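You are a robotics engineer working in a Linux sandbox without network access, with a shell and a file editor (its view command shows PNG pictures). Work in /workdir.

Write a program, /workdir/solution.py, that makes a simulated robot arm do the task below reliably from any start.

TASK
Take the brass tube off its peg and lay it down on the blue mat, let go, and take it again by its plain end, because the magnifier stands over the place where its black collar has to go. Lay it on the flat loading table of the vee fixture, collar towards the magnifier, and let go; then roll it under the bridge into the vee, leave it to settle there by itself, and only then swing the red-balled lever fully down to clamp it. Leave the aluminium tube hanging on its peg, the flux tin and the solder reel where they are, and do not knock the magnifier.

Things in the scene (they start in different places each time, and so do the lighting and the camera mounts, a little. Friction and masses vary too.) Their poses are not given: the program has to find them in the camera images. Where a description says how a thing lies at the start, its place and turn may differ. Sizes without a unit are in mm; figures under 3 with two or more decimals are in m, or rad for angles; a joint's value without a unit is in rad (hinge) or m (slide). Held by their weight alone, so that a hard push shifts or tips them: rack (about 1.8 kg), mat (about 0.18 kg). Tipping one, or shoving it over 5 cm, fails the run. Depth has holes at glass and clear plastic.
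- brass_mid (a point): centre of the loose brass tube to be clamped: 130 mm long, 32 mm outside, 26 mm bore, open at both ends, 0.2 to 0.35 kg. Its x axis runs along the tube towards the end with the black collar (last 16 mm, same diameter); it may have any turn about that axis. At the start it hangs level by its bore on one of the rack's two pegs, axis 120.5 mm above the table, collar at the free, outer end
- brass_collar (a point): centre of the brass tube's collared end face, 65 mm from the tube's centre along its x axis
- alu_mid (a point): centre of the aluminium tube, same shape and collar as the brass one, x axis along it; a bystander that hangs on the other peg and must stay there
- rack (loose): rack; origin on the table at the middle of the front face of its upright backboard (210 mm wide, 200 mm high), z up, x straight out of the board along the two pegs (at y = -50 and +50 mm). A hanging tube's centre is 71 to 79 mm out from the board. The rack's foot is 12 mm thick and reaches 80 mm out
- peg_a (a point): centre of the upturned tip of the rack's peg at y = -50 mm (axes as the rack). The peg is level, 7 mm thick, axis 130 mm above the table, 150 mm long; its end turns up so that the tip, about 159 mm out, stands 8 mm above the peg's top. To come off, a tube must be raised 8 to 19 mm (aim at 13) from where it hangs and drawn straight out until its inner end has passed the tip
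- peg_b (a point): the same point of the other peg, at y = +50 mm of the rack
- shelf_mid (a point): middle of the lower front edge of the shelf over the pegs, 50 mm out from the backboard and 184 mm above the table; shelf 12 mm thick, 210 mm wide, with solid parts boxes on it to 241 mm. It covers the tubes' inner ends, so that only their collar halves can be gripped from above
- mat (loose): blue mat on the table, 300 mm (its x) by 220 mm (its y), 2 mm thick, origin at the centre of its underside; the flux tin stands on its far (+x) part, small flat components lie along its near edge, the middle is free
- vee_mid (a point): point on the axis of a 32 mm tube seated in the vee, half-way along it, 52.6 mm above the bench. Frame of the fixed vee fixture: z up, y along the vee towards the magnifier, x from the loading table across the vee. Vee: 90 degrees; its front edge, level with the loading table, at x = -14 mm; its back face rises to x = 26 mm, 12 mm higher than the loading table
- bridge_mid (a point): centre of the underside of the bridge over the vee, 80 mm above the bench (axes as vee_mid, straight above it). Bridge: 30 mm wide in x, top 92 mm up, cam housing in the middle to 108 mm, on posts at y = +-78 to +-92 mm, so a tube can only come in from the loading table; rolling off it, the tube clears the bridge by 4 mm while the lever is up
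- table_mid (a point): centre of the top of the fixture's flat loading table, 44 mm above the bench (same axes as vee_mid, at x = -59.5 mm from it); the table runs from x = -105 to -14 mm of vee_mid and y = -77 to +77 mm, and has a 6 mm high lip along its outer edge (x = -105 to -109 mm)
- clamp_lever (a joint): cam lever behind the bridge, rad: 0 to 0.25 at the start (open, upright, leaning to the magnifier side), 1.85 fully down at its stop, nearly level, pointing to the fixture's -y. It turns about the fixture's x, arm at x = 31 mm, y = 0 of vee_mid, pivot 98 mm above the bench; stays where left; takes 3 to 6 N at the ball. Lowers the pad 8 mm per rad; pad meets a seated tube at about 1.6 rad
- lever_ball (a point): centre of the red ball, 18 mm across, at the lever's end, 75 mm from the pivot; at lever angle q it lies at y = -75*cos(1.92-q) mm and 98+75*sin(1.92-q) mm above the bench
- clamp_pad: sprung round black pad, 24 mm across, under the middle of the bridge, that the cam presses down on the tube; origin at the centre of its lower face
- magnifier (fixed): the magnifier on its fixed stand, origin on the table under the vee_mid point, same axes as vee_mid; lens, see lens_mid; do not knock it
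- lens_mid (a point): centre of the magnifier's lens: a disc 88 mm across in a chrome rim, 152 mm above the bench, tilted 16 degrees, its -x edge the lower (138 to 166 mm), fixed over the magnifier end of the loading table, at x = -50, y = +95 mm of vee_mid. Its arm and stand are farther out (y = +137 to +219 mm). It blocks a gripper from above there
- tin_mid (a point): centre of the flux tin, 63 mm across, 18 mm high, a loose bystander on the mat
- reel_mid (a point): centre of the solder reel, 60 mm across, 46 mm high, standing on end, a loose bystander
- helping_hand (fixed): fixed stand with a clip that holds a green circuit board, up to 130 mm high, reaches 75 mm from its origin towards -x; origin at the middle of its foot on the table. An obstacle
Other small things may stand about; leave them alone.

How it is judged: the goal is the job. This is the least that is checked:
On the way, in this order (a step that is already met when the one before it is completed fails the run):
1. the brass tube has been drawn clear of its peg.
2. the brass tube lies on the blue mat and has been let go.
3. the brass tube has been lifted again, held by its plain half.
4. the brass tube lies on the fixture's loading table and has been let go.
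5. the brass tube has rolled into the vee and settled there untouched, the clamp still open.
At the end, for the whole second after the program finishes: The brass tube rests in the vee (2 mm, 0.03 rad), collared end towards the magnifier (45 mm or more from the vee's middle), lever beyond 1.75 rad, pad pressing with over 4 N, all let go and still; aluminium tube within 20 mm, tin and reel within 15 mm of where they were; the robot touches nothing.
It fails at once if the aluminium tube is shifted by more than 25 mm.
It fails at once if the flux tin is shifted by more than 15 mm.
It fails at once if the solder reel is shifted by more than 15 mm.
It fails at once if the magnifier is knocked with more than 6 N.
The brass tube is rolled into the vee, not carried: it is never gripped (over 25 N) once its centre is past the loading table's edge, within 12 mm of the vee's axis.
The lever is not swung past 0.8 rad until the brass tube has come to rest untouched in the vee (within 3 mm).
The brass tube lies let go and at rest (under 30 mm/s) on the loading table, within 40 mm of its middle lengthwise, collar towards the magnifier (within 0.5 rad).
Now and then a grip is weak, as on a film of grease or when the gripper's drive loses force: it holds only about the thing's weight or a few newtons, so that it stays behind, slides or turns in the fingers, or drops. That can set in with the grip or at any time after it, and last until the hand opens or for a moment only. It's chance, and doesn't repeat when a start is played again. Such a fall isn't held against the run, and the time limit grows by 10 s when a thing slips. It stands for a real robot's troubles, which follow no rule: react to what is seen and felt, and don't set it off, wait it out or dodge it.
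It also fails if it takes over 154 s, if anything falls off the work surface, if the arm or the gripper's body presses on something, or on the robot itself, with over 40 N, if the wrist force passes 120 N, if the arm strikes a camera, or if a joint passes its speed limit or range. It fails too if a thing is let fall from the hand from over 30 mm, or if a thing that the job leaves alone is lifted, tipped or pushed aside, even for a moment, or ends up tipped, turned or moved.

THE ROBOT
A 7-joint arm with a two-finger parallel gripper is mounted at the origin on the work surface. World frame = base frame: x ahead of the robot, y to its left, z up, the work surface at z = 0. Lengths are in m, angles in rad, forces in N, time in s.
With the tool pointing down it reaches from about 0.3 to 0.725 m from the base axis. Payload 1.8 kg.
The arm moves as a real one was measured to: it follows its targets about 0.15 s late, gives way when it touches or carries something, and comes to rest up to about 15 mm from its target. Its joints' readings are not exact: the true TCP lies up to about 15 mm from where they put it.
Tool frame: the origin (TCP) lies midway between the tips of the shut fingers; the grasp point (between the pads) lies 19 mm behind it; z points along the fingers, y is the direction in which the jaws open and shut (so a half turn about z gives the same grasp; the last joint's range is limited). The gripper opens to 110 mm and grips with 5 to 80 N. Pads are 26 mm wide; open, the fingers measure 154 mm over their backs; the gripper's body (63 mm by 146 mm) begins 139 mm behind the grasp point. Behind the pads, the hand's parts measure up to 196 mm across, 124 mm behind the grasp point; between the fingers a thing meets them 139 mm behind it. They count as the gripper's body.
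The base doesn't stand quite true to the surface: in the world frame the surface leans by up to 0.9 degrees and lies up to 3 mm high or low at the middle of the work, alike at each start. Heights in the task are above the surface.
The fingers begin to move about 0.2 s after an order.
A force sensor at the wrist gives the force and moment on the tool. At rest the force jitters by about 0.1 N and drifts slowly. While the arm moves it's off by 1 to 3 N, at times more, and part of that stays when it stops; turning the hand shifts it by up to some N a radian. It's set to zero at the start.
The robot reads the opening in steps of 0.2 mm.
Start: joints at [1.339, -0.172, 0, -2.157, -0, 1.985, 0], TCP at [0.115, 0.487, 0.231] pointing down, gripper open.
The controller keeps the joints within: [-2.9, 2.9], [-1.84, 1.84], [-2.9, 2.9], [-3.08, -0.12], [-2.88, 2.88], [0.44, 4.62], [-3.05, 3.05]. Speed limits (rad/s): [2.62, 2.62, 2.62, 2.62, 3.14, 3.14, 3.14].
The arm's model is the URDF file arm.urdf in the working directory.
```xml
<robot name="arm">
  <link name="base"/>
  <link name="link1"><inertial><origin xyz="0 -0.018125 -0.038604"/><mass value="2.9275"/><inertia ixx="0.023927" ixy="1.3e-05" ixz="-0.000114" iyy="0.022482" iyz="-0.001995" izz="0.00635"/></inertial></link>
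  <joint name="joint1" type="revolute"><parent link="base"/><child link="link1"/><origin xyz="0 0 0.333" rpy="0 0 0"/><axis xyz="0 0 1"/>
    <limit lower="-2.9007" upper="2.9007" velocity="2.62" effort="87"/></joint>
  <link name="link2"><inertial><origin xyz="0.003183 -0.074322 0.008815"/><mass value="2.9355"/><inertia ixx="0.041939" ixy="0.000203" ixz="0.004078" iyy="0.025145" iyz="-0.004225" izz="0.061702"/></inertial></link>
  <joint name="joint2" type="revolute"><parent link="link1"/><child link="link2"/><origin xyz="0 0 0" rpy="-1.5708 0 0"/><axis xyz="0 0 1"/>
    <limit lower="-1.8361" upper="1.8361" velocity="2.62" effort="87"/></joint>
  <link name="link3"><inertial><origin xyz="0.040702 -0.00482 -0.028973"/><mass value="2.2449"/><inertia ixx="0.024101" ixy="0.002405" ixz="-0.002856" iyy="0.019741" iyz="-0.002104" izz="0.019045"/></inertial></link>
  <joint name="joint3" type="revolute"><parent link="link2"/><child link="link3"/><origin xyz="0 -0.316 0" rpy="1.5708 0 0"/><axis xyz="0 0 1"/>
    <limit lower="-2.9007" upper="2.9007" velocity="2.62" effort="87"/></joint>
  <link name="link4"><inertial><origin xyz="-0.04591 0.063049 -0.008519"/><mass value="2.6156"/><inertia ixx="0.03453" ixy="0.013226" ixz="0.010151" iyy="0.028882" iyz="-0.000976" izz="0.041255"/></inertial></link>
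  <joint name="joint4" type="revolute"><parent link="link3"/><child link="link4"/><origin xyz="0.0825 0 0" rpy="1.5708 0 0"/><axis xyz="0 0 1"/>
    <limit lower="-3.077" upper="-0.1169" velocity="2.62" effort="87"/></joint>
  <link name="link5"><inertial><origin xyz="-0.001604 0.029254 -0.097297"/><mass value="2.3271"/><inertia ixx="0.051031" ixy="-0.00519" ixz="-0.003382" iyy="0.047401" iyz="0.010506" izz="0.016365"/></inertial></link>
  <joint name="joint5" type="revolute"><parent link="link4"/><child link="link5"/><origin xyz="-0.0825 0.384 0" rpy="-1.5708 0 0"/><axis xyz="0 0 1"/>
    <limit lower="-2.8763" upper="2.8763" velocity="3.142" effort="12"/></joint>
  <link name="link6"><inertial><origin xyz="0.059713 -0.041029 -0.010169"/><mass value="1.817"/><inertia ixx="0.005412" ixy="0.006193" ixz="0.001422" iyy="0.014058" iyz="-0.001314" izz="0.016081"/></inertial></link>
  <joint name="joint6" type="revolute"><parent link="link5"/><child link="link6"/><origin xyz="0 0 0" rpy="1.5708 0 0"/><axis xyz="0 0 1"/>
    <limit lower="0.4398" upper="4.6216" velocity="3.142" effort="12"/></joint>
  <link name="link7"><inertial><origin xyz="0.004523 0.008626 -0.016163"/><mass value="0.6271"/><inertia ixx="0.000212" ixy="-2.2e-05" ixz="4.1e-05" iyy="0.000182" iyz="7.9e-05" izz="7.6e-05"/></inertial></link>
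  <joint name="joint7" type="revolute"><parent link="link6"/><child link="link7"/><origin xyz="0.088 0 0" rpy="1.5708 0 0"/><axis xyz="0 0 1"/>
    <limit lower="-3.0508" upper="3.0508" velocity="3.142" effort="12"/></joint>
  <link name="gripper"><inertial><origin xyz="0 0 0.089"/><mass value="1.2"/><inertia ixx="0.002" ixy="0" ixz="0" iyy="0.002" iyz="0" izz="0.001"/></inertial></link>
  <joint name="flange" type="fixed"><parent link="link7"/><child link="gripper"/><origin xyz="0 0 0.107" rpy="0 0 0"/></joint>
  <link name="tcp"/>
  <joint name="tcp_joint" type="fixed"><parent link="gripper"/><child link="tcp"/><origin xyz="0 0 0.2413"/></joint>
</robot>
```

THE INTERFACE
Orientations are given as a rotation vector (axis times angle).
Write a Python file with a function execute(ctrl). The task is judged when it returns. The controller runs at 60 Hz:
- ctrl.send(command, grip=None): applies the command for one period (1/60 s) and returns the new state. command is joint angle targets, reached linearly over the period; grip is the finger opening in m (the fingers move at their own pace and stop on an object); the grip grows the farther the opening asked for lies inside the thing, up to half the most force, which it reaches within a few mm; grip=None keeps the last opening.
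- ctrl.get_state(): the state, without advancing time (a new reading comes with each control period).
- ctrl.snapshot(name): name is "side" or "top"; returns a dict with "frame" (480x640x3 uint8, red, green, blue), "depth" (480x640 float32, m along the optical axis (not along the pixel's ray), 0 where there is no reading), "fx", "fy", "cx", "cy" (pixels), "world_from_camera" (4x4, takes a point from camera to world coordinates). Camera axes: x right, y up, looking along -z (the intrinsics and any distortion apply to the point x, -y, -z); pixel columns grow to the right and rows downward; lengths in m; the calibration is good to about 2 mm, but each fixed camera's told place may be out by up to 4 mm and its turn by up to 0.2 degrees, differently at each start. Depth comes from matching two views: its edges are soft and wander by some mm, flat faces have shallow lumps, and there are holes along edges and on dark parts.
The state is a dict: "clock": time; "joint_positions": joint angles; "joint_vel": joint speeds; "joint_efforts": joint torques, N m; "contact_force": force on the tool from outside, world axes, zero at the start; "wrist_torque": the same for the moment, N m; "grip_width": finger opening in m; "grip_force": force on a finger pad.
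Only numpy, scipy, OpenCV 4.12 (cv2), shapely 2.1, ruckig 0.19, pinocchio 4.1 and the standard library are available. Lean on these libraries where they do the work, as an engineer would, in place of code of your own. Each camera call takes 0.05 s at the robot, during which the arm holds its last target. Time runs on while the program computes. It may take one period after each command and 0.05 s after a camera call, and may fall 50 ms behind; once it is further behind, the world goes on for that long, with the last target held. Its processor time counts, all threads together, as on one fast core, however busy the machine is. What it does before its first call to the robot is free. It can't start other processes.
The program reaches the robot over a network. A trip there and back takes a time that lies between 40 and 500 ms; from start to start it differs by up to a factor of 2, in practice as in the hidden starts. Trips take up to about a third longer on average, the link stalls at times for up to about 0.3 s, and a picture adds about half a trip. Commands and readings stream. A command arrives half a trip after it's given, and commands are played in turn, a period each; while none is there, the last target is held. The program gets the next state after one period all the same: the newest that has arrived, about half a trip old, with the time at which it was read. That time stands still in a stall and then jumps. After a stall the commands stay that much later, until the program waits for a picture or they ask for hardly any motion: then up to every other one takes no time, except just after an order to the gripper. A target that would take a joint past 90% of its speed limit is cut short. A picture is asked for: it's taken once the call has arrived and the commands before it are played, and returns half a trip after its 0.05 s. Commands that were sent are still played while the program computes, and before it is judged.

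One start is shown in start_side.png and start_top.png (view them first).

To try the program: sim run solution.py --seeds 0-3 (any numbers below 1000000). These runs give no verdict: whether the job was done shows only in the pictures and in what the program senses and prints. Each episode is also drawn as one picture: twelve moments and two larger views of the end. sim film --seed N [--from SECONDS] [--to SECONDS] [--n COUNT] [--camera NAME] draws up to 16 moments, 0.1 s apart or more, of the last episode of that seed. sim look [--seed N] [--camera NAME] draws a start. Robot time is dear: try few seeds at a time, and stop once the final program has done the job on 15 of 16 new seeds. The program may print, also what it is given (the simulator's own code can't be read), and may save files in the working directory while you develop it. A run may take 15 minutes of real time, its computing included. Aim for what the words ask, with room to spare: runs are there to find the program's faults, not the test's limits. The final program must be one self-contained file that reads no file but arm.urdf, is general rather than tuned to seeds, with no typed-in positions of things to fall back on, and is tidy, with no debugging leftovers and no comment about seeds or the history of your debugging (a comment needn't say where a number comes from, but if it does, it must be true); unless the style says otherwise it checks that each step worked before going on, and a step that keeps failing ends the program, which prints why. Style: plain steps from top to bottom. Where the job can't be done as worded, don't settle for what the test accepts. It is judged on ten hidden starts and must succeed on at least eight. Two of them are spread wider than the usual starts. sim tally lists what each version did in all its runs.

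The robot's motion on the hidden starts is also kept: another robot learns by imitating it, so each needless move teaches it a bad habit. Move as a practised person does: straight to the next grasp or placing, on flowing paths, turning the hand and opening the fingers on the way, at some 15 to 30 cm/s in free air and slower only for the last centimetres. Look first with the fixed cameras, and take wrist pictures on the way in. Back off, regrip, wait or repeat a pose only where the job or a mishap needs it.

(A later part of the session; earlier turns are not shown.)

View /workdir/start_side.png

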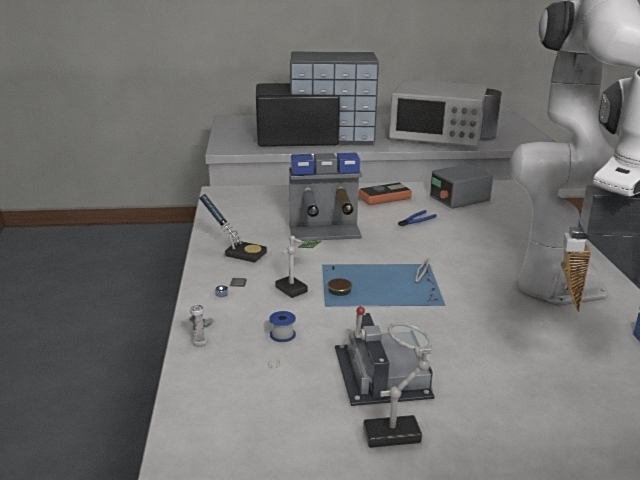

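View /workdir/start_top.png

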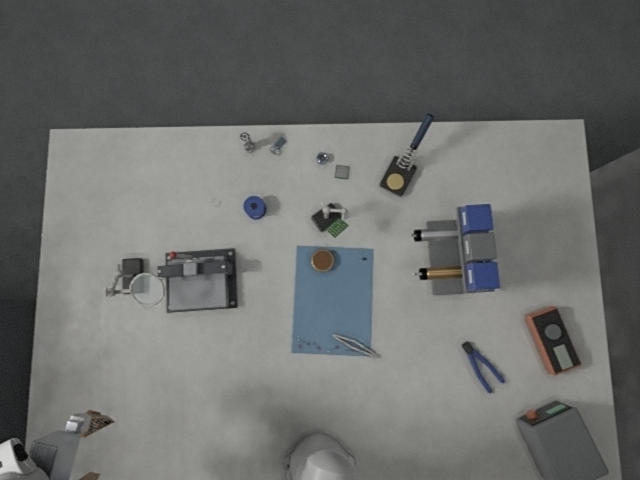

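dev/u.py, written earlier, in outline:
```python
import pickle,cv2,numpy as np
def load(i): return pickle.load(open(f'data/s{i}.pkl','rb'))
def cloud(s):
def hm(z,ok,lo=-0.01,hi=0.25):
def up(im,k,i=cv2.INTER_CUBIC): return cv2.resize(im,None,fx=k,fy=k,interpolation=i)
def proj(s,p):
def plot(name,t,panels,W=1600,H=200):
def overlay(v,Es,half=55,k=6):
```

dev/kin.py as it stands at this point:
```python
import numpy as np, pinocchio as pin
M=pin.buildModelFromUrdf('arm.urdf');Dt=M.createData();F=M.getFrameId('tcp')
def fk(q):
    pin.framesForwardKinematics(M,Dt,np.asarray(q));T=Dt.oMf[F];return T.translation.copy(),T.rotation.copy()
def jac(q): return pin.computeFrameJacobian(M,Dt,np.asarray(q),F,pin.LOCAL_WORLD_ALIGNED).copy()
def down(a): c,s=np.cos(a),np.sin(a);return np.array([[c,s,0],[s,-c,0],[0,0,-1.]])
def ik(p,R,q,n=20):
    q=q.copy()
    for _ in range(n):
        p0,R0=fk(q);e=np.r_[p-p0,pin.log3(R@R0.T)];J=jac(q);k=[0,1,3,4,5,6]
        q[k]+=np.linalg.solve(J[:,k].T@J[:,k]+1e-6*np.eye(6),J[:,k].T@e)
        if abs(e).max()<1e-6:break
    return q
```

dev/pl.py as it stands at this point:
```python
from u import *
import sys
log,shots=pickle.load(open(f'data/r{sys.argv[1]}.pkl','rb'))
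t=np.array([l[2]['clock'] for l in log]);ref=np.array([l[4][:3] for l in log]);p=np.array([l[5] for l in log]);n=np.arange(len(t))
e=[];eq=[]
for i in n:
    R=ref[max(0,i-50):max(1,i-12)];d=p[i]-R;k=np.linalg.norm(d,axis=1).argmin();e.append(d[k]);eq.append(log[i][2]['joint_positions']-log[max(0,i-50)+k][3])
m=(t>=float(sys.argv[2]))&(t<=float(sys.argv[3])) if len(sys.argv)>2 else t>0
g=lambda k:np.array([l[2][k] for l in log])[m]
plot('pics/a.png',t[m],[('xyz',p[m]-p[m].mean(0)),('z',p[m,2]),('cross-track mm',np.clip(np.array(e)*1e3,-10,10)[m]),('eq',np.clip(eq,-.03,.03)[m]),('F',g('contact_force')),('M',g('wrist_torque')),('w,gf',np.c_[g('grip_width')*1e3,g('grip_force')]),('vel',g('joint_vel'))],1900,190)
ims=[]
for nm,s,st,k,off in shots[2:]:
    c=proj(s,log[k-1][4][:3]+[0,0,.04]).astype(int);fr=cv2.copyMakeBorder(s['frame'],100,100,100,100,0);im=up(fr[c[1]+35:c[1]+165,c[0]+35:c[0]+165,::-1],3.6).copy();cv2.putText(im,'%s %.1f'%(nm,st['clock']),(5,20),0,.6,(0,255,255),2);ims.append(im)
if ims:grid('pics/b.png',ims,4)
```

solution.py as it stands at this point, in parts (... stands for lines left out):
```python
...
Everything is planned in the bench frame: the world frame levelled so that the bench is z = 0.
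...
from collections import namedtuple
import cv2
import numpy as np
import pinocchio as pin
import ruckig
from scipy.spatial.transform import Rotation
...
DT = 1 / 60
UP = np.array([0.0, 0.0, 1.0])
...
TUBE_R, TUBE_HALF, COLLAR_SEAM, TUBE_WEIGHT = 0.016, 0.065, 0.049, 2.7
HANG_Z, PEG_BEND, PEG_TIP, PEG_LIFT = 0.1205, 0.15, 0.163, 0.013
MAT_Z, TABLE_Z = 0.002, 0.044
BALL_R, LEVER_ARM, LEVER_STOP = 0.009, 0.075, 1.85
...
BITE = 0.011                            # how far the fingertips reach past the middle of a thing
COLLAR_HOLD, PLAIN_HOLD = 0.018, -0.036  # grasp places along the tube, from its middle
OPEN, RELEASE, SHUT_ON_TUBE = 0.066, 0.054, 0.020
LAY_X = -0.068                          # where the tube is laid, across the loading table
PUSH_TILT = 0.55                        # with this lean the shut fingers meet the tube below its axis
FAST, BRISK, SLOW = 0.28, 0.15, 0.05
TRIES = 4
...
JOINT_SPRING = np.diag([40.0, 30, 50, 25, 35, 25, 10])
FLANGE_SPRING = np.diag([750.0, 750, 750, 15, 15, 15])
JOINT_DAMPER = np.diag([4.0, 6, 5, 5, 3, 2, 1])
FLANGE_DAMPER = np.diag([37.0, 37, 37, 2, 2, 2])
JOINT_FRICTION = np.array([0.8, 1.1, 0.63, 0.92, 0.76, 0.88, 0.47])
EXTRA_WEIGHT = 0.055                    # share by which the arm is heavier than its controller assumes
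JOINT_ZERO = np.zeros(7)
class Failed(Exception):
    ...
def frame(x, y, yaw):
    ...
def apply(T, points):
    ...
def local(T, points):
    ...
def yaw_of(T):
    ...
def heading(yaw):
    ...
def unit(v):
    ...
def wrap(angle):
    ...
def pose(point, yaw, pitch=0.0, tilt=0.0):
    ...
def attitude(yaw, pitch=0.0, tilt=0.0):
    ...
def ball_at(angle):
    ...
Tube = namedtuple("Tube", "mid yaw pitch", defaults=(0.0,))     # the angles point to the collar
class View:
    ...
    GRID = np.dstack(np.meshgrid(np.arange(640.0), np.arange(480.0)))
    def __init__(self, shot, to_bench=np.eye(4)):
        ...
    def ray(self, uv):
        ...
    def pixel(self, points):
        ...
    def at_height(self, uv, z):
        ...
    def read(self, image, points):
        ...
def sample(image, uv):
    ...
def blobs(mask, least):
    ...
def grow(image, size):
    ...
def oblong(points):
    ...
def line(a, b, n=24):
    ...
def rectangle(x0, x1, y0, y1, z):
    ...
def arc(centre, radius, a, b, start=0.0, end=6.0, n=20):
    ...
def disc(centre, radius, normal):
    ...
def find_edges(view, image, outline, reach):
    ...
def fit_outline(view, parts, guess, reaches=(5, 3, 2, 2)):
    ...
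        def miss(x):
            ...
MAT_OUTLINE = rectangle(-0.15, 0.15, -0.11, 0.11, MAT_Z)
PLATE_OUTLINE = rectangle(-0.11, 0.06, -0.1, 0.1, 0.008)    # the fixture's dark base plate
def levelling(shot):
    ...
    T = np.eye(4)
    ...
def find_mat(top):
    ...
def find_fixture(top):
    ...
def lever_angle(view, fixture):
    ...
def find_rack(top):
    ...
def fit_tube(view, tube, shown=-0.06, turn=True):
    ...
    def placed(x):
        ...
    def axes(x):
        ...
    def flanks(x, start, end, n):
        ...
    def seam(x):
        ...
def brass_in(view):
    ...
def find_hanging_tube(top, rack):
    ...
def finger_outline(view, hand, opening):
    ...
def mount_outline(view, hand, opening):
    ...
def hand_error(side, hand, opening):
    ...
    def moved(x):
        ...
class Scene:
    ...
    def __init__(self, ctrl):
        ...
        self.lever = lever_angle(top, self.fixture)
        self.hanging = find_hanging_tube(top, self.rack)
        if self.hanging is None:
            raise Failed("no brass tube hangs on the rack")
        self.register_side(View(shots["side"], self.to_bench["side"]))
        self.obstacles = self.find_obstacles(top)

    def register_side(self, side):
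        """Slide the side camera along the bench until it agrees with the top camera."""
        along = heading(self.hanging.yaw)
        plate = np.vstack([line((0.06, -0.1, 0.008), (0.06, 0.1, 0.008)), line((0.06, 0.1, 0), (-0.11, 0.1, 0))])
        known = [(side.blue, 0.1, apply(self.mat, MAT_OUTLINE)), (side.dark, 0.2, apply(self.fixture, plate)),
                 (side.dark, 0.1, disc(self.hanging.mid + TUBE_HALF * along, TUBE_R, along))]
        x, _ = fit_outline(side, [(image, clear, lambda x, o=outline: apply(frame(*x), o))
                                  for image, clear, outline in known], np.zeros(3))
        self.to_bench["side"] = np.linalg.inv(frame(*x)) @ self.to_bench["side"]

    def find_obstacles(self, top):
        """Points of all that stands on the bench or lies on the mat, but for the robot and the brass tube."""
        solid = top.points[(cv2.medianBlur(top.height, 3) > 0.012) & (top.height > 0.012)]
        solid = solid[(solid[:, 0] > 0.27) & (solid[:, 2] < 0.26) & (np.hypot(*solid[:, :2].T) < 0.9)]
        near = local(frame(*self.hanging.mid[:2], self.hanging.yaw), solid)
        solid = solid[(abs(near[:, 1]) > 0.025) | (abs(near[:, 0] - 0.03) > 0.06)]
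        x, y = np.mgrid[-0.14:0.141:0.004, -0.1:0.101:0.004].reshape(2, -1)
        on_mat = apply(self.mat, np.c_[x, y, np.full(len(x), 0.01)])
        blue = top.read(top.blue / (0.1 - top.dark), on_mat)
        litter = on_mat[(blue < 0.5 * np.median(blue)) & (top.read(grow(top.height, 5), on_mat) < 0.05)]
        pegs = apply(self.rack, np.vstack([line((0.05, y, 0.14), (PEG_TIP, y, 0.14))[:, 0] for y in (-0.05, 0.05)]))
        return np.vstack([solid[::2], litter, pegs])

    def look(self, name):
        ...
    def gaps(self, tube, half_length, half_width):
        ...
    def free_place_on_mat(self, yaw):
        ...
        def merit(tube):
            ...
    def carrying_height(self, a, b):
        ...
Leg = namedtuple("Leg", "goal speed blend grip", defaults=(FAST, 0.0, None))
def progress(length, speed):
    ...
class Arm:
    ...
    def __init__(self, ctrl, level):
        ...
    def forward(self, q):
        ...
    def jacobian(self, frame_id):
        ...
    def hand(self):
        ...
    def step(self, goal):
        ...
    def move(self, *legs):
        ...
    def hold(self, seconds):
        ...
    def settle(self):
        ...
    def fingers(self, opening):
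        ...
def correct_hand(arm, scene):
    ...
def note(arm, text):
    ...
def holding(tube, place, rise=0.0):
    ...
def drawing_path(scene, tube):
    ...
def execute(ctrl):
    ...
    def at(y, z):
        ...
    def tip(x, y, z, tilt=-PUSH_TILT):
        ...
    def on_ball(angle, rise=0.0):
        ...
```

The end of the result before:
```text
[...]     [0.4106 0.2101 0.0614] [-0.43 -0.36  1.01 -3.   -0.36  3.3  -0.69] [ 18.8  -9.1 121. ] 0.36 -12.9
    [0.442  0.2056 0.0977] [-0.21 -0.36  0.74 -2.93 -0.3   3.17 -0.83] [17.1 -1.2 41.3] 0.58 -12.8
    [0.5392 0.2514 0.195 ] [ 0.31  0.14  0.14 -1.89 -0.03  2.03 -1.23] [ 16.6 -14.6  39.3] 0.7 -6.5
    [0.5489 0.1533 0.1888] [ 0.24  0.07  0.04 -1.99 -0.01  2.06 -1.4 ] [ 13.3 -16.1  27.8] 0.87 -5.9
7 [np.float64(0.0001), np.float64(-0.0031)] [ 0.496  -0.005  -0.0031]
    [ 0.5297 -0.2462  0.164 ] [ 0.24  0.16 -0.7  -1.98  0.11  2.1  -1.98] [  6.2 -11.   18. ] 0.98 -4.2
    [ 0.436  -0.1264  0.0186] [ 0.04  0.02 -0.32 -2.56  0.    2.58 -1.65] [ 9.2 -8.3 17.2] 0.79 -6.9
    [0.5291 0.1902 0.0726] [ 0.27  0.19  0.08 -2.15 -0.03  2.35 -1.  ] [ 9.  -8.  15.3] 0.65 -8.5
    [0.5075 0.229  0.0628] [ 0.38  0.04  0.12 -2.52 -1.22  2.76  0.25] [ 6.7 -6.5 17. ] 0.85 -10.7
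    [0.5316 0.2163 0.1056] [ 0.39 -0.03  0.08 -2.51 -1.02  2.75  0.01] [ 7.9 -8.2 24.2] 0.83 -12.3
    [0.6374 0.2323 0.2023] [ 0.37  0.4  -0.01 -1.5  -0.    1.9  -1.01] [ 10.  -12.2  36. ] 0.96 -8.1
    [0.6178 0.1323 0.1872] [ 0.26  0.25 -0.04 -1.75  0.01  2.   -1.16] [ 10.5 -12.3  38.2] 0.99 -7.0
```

```bash
cd /workdir; cat > dev/cal2.py <<'E'
from u import *
import kin,pinocchio as pin
from scipy.optimize import least_squares
obs=pickle.load(open('data/obs.pkl','rb'));key=lambda s:s%100;seeds=sorted({key(o['seed']) for o in obs})
laid={0:-5.9,1:-9.2,2:-7.4,6:-6.9,7:-7.4}
def model(x,o,use):
    g=pin.computeGeneralizedGravity(kin.M,kin.Dt,o['q']).copy()
    p,R=kin.fk(o['q']+x[:7]-use[0]*x[7:10][[0,0,0,1,0,2,0]]*g*[0,1,0,1,0,1,0]);p=p+R@x[10:13]*use[1];T=np.eye(4);T[:3,:3]=R;T[:3,3]=p;T=o['level']@T
    i=13+4*seeds.index(key(o['seed']));T[:3,3]+=x[i:i+3]+x[i+3]*np.cross([0,0,1],T[:3,3]-[.5,0,0]);return T
def res(x,use,show=False):
    r=[]
    for o in obs:
        T=model(x,o,use);S=o['seen'];los=S[:3,3]-o['eye'];los/=np.linalg.norm(los);a=np.cross(los,[0,0,1]);a/=np.linalg.norm(a);b=np.cross(a,los)
        mid=lambda T:T[:3,3]-.07*T[:3,2];d=mid(T)-mid(S);top=(T[:3,3]-.19*T[:3,2])-(S[:3,3]-.19*S[:3,2])
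        r.append([d@a/.001,d@b/.001,(pin.log3(T[:3,:3]@S[:3,:3].T)@S[:3,0])/.012,(top@S[:3,0]-o['dy'])/.003])
        if show:print(o['seed'],o['T'][:3,3],np.round(r[-1],1))
    e=[]
    for s,v in laid.items():
        O=[o for o in obs if o['seed']==s];a,b=O[0],O[2]
        if b['T'][2,3]>.09:continue
        f=lambda o:(model(x,o,use)[:3,3]-o['T'][:3,3])@o['T'][:3,0]
        e.append((f(b)-f(a)-v/1e3)/.0015)
    if show:print('laid',np.round(e,1))
    return np.r_[np.ravel(r),e,x[:7]/.02,x[7:10]/[3e-4,3e-4,2e-3],x[10:13]/.003,(x[13:].reshape(-1,4)/[.005,.005,.005,.004]).ravel()]
for use in((1,1),(1,0),(0,1),(0,0)):
    f=least_squares(res,np.zeros(13+4*len(seeds)),args=(use,),loss='soft_l1',f_scale=1.5,x_scale='jac');print(use,round(f.cost,1),f.x[:7],f.x[7:10]*1e3,f.x[10:13]*1e3,f.fun[:4*len(obs)].reshape(-1,4).std(0))
print(f.x[13:].reshape(-1,4)*1e3);res(f.x,use,True)
E
python dev/cal2.py
```

```text
(1, 1) 39.1 [ 0.0056  0.0112  0.0011 -0.0097  0.012  -0.0057  0.0005] [-0.0301 -0.0414 -0.0453] [-2.6094 -1.0129  0.7688] [0.5386 0.7585 0.5686 0.4205]
(1, 0) 41.2 [ 0.0023  0.012   0.003  -0.0086  0.0136 -0.007   0.0006] [-0.0545 -0.0342  0.009 ] [ 0.  0. -0.] [0.4649 0.789  0.5759 0.4316]
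(0, 1) 39.3 [ 0.0068  0.01   -0.0001 -0.009   0.0116 -0.0054  0.0004] [-0.  0.  0.] [-2.5859 -1.2011  0.6474] [0.5404 0.7578 0.5624 0.4156]
(0, 0) 41.6 [ 0.0046  0.0098  0.0008 -0.0082  0.0125 -0.0069  0.0004] [-0.  0. -0.] [-0. -0.  0.] [0.4735 0.7999 0.5636 0.4215]
[[  1.2041  -7.4351  -3.838   -0.3862]
 [ -4.8883  -1.9393 -10.1827   6.5665]
 [  2.1724  -8.7033  -2.5201  -0.7003]
 [ -1.6224 -10.0343  -0.7812   3.6812]
 [ -3.1504  -8.7143  -6.6045   8.9949]
 [ -1.1067  -9.2233  -4.3857  -1.5313]]
100 [0.4223 0.2516 0.2673] [ 0.2 -0.8 -0.4  0.6]
100 [ 0.4815 -0.1709  0.2739] [-0.2 -0.5 -0.5  0.3]
100 [0.4945 0.0478 0.1975] [ 0.3 -0.2  0.5  0.4]
100 [0.2945 0.0452 0.0997] [ 0.  -0.5 -0.1 -0.1]
101 [0.4229 0.2517 0.2752] [-0.1 -0.4 -0.   0.3]
101 [ 0.4822 -0.1708  0.282 ] [ 0.  -1.2 -0.2  0.9]
101 [0.495  0.0478 0.2055] [-0.3 -0.6 -0.2 -0.3]
101 [0.2949 0.0452 0.1081] [-0.5 -0.2 -0.2 -0. ]
102 [0.4238 0.2513 0.2663] [-0.5 -0.6  0.2  0.3]
102 [ 0.4831 -0.1711  0.2723] [-1.1 -1.3  0.5  0.2]
102 [0.4957 0.0476 0.196 ] [ 0.1 -0.7  0.6  0.6]
102 [0.2951 0.0451 0.0993] [-0.1  0.1  0.2 -0.3]
103 [0.453  0.2996 0.2972] [-0.6  0.7 -0.5  1.1]
103 [ 0.6214 -0.2569  0.3106] [ 0.4 -0.6 -0.2  0.4]
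0 [ 0.409  -0.2541  0.1607] [ 0.6  1.9 -0.3 -0.6]
0 [ 0.4458 -0.1377  0.0184] [-0.7  0.4 -0.8 -1. ]
0 [0.3995 0.3024 0.0723] [-0.5 -0.4 -0.5  0.6]
0 [0.3911 0.324  0.1082] [ 0.5  0.9 -0.7  0.5]
1 [ 0.4826 -0.3699  0.1641] [ 0.5  1.4  0.1 -0. ]
1 [ 0.5589 -0.1612  0.03  ] [ 0.1  0.3 -0.3 -0.6]
1 [0.4725 0.1347 0.1462] [ 0.3 -0.8 -0.3  0.4]
1 [0.4577 0.1136 0.1611] [-0.3  0.6  0.4  0.1]
1 [0.5109 0.149  0.2162] [ 0.1  0.3 -1.1  0.1]
1 [0.5311 0.0571 0.1988] [ 0.   0.9 -0.3  0.1]
2 [ 0.4426 -0.3285  0.1625] [0.2 0.2 0.9 0.3]
2 [ 0.5617 -0.1136  0.0174] [ 1.1 -0.9 -0.9  0.2]
2 [0.3875 0.1225 0.0704] [-0.1  0.1  0.2 -0.7]
2 [0.3937 0.2091 0.0988] [0.2 1.9 0.1 0.3]
2 [0.4037 0.1725 0.1316] [-0.2  1.2 -0.1  0.2]
2 [0.4865 0.1684 0.2024] [-0.2 -0.4  1.6  0.4]
2 [0.4833 0.0757 0.1846] [0.7 1.3 0.4 0.3]
6 [ 0.632  -0.267   0.1645] [ 0.9 -0.2 -0.7 -0.1]
6 [ 0.439  -0.1307  0.0248] [-0.4 -0.5 -0.5  0.2]
6 [0.5392 0.2514 0.195 ] [-1.  -0.  -1.   0.7]
6 [0.5489 0.1533 0.1888] [ 0.2  1.2 -0.1  0.7]
7 [ 0.5297 -0.2462  0.164 ] [-0.4 -0.9  0.1 -0.1]
7 [ 0.436  -0.1264  0.0186] [ 0.3 -0.6  0.6  0.1]
7 [0.5291 0.1902 0.0726] [ 0.8 -0.1  0.9  0. ]
7 [0.5075 0.229  0.0628] [-0.   0.6  0.  -0.1]
7 [0.5316 0.2163 0.1056] [-0.6  0.4 -0.4  0.6]
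7 [0.6374 0.2323 0.2023] [ 0.3  0.3 -0.7  0.6]
7 [0.6178 0.1323 0.1872] [-0.3  0.5 -0.9  0.3]
laid [-1.5  0.1  0. ]
```

```bash
cd /workdir; python - <<'E'
s=open('solution.py').read()
a=s.index('    def register_side');b=s.index('    def find_obstacles')
s=s[:a]+'''    def register_side(self, side):
        """Shift and turn the side camera until it agrees with the top camera."""
        along, ball = heading(self.hanging.yaw), apply(self.fixture, ball_at(self.lever))
        plate = np.vstack([line((0.06, -0.1, 0.008), (0.06, 0.1, 0.008)), line((0.06, 0.1, 0), (-0.11, 0.1, 0))])
        known = [(side.blue, 0.1, apply(self.mat, MAT_OUTLINE)), (side.dark, 0.2, apply(self.fixture, plate)),
                 (side.dark, 0.1, disc(self.hanging.mid + TUBE_HALF * along, TUBE_R, along)),
                 (side.red, 0.08, disc(ball, BALL_R, side.eye - ball))]

        def error(x):
            T = np.eye(4)
            T[:3, :3], T[:2, 3] = pin.exp3(x[2:]), x[:2]
            T[:3, 3] += self.mat[:3, 3] - T[:3, :3] @ self.mat[:3, 3]
            return T

        x, _ = fit_outline(side, [(image, clear, lambda x, o=outline: apply(error(x), o))
                                  for image, clear, outline in known], np.zeros(5))
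        self.to_bench["side"] = np.linalg.inv(error(x)) @ self.to_bench["side"]

'''+s[b:]
open('solution.py','w').write(s)
E
python dev/cal.py 0 1 2 6 7 >/dev/null; python dev/cal2.py | head -10; python dev/pl.py 7 15 24
```

View /workdir/pics/a.png

```text
(1, 1) 106.1 [ 0.0081  0.011  -0.0028 -0.0074  0.0169 -0.0014  0.0006] [-0.0273  0.0587  0.2798] [-3.4957 -1.5821  0.8371] [1.4321 2.2074 1.117  0.4287]
(1, 0) 109.6 [ 0.0044  0.0118 -0.001  -0.0064  0.0188 -0.0027  0.0006] [-0.0598  0.0585  0.4679] [ 0.  0. -0.] [1.3876 2.2075 1.133  0.4454]
(0, 1) 106.2 [ 0.0089  0.0101 -0.0036 -0.0086  0.0169 -0.0023  0.0006] [-0.  0. -0.] [-3.4967 -1.6954  0.765 ] [1.4365 2.1902 1.11   0.4268]
(0, 0) 110.0 [ 0.0065  0.0097 -0.003  -0.0079  0.0181 -0.004   0.0005] [0. 0. 0.] [-0. -0.  0.] [1.3999 2.1623 1.1165 0.4398]
[[  1.0098  -8.0233  -4.5518  -0.8515]
 [ -8.1429  -2.7058 -12.6159   7.5819]
 [  0.4281  -8.7643  -3.6482   1.2011]
 [ -2.3313  -9.1247  -1.3901   2.6112]
 [ -3.3383  -9.4931  -7.6969   9.5245]
 [ -1.2676  -8.952   -5.3975  -2.6593]]
```

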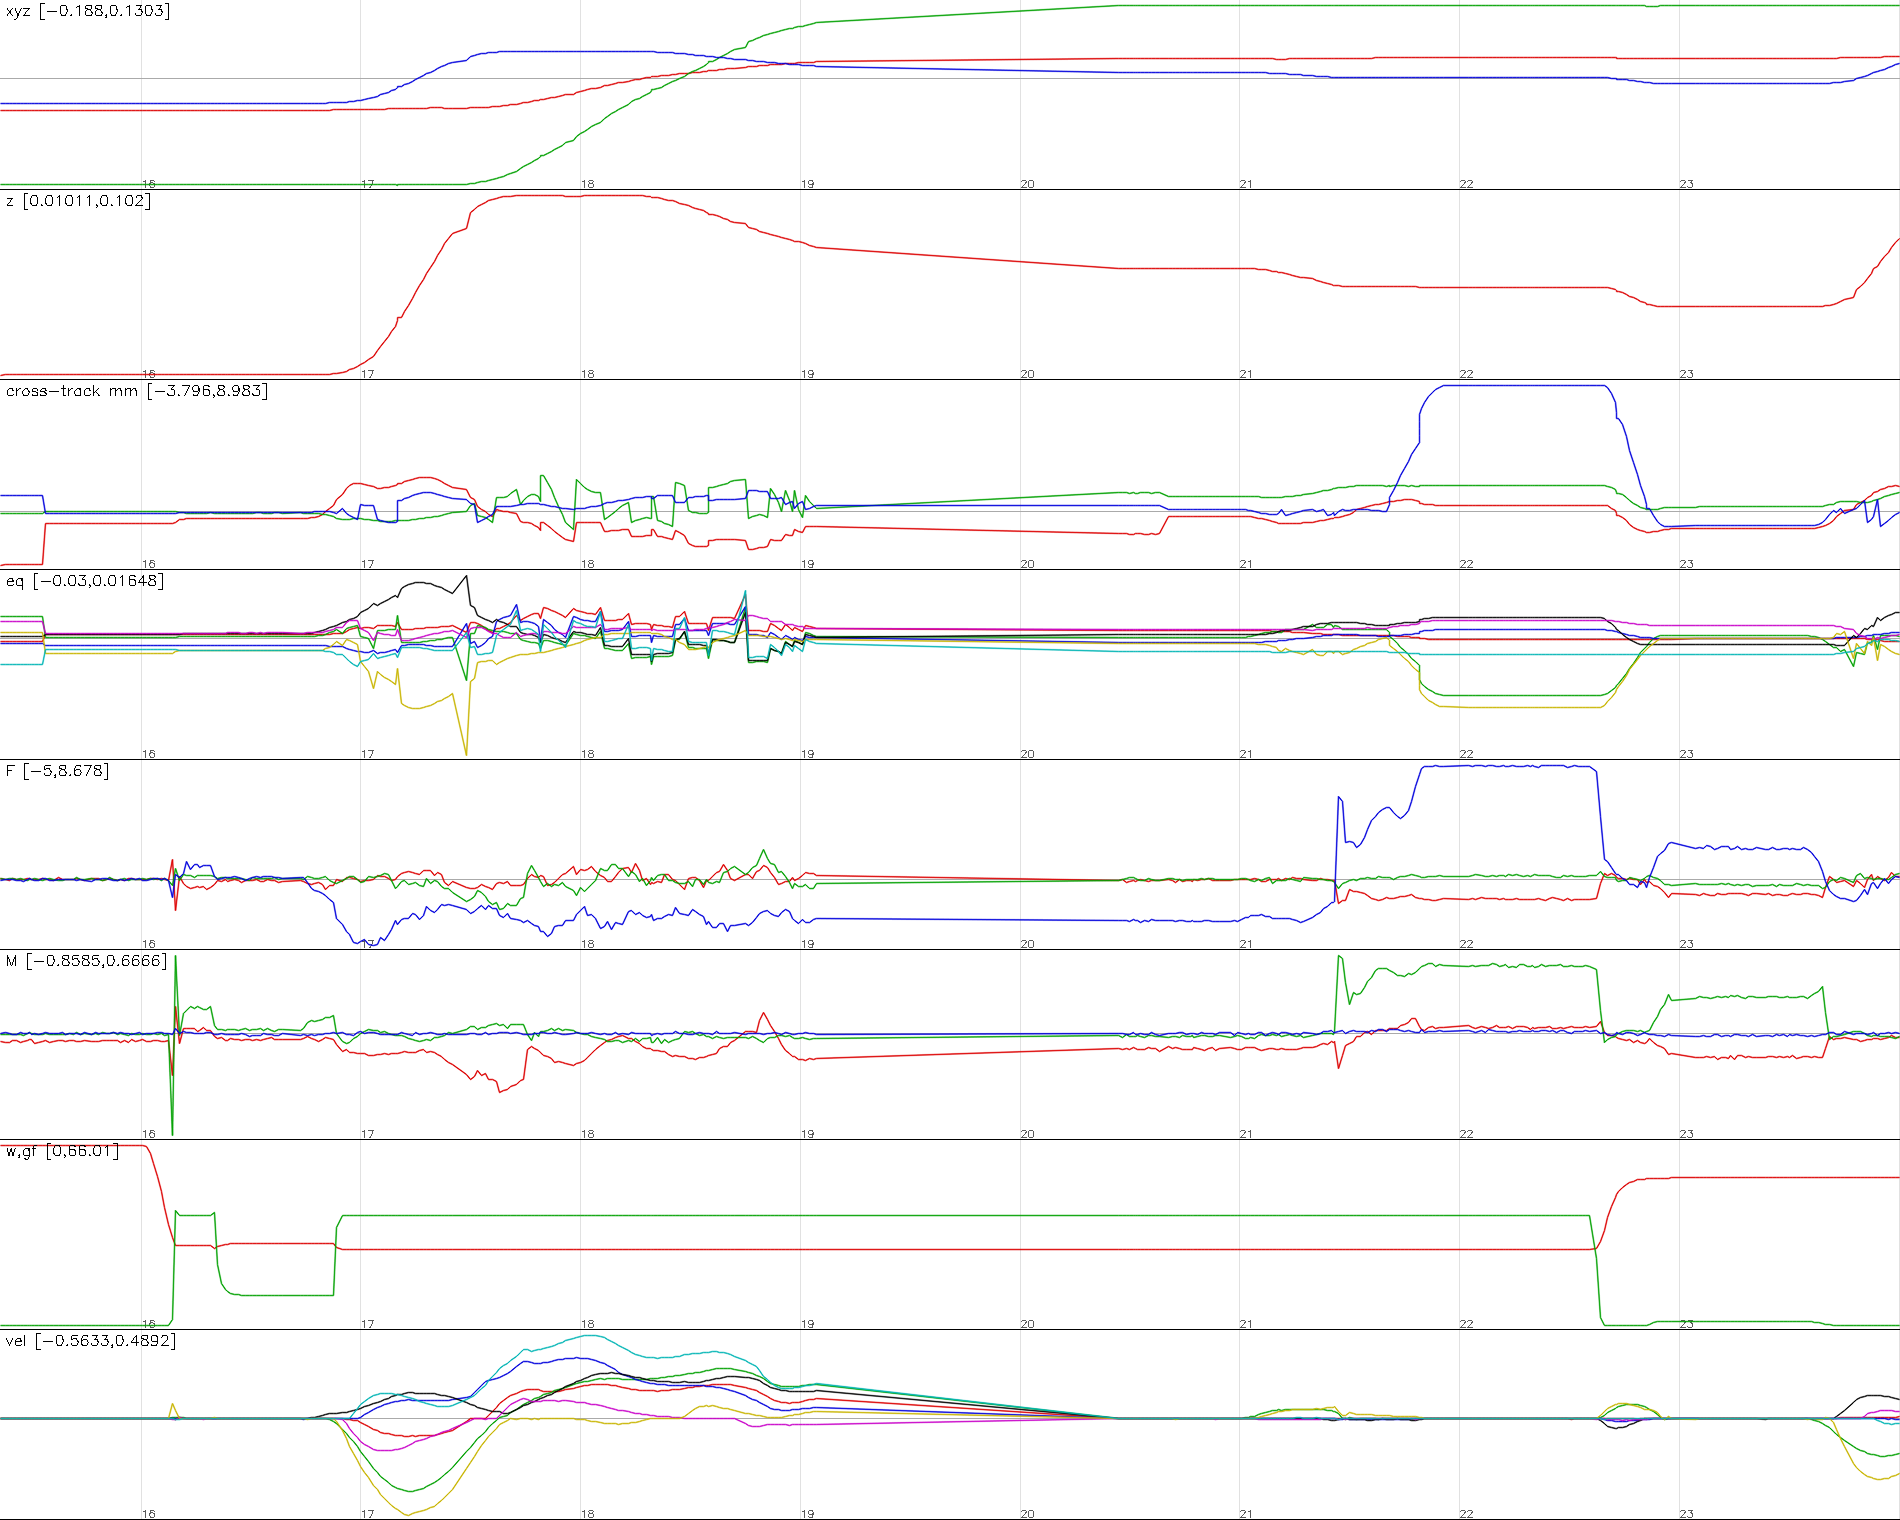

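```bash
cd /workdir; python dev/cal2.py | tail -48 | awk '{print}' | grep -E "[-\[ ]([2-9]|[0-9][0-9])\.[0-9 ]" ; cp solution.py /tmp/s5.py
for variant in "x[2:]|5" "np.r_[0,0,x[2]]|3" "np.r_[x[3],0,x[2]]|4"; do e=${variant%|*}; n=${variant#*|}; python - "$e" $n <<'E'
import sys
s=open('/tmp/s5.py').read().replace('pin.exp3(x[2:])','pin.exp3(%s)'%sys.argv[1]).replace('np.zeros(5))','np.zeros(%s))'%sys.argv[2]);open('solution.py','w').write(s)
E
sed -i 's/if sh>.6:/if sh>.66:/' dev/cal.py; python dev/cal.py 0 1 2 6 7 >/dev/null; python dev/cal2.py | sed -n 4,10p; done
```

```text
 [ -2.3313  -9.1247  -1.3901   2.6112]
 [ -3.3383  -9.4931  -7.6969   9.5245]
 [ -1.2676  -8.952   -5.3975  -2.6593]]
101 [ 0.4822 -0.1708  0.282 ] [-1.5 -2.2  0.4  0.8]
102 [ 0.4831 -0.1711  0.2723] [-2.  -1.9  0.5  0. ]
0 [0.3911 0.324  0.1082] [ 0.4  2.1 -0.9  0.9]
0 [0.4946 0.2657 0.1805] [ 1.  -1.8  4.5  0.2]
2 [0.4037 0.1725 0.1316] [0.2 2.5 0.3 0.5]
2 [0.4865 0.1684 0.2024] [-0.6 -0.   2.   0.4]
6 [0.442  0.2056 0.0977] [ -7.7 -12.    0.6   0.8]
6 [0.5392 0.2514 0.195 ] [ 0.2  2.1 -1.9  0.6]
6 [0.5489 0.1533 0.1888] [ 1.2  2.8 -1.1  0.5]
laid [-1.4  4.8  0.7  0.5]
(0, 0) 95.1 [ 0.0076  0.0107 -0.0046 -0.007   0.0188 -0.0032  0.0006] [ 0. -0.  0.] [ 0. -0. -0.] [1.4453 2.2359 0.8993 0.4745]
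[[  0.7675  -7.6418  -4.5133  -1.2191]
 [ -8.5853  -2.5127 -12.5273   7.7945]
 [ -0.0684  -8.9255  -3.6181   1.2751]
 [ -2.761   -9.0538  -1.2041   2.5973]
 [ -3.7953  -9.4276  -7.7014   9.6339]
 [ -1.7404  -8.8429  -5.2401  -3.0417]]
(0, 0) 41.3 [ 0.0052  0.0103  0.0004 -0.008   0.0122 -0.0064  0.0003] [-0.  0. -0.] [-0.  0.  0.] [0.4687 0.7651 0.5527 0.4361]
[[  1.1124  -7.3179  -3.7452  -0.6642]
 [ -4.8774  -2.0241 -10.1      5.9731]
 [  1.9896  -8.5807  -2.2659  -0.3799]
 [ -1.7625  -9.9149  -0.6164   3.5317]
 [ -3.2342  -8.6642  -6.4839   8.5759]
 [ -1.3053  -9.1184  -4.2666  -1.6228]]
(0, 0) 76.5 [ 0.0094  0.0133 -0.0053 -0.0065  0.0158 -0.0047  0.0008] [0. 0. 0.] [ 0. -0.  0.] [1.1735 2.0066 0.6267 0.4629]
[[  0.7002  -7.9072  -3.7198  -1.071 ]
 [ -5.6624  -1.5704 -10.3146   7.0728]
 [  1.4467  -8.3751  -2.0776   0.0519]
 [ -2.5816  -9.4102  -0.0075   2.8618]
 [ -4.6707  -9.4934  -5.5209  10.9634]
 [ -1.8129  -9.0742  -4.1172  -2.387 ]]
```

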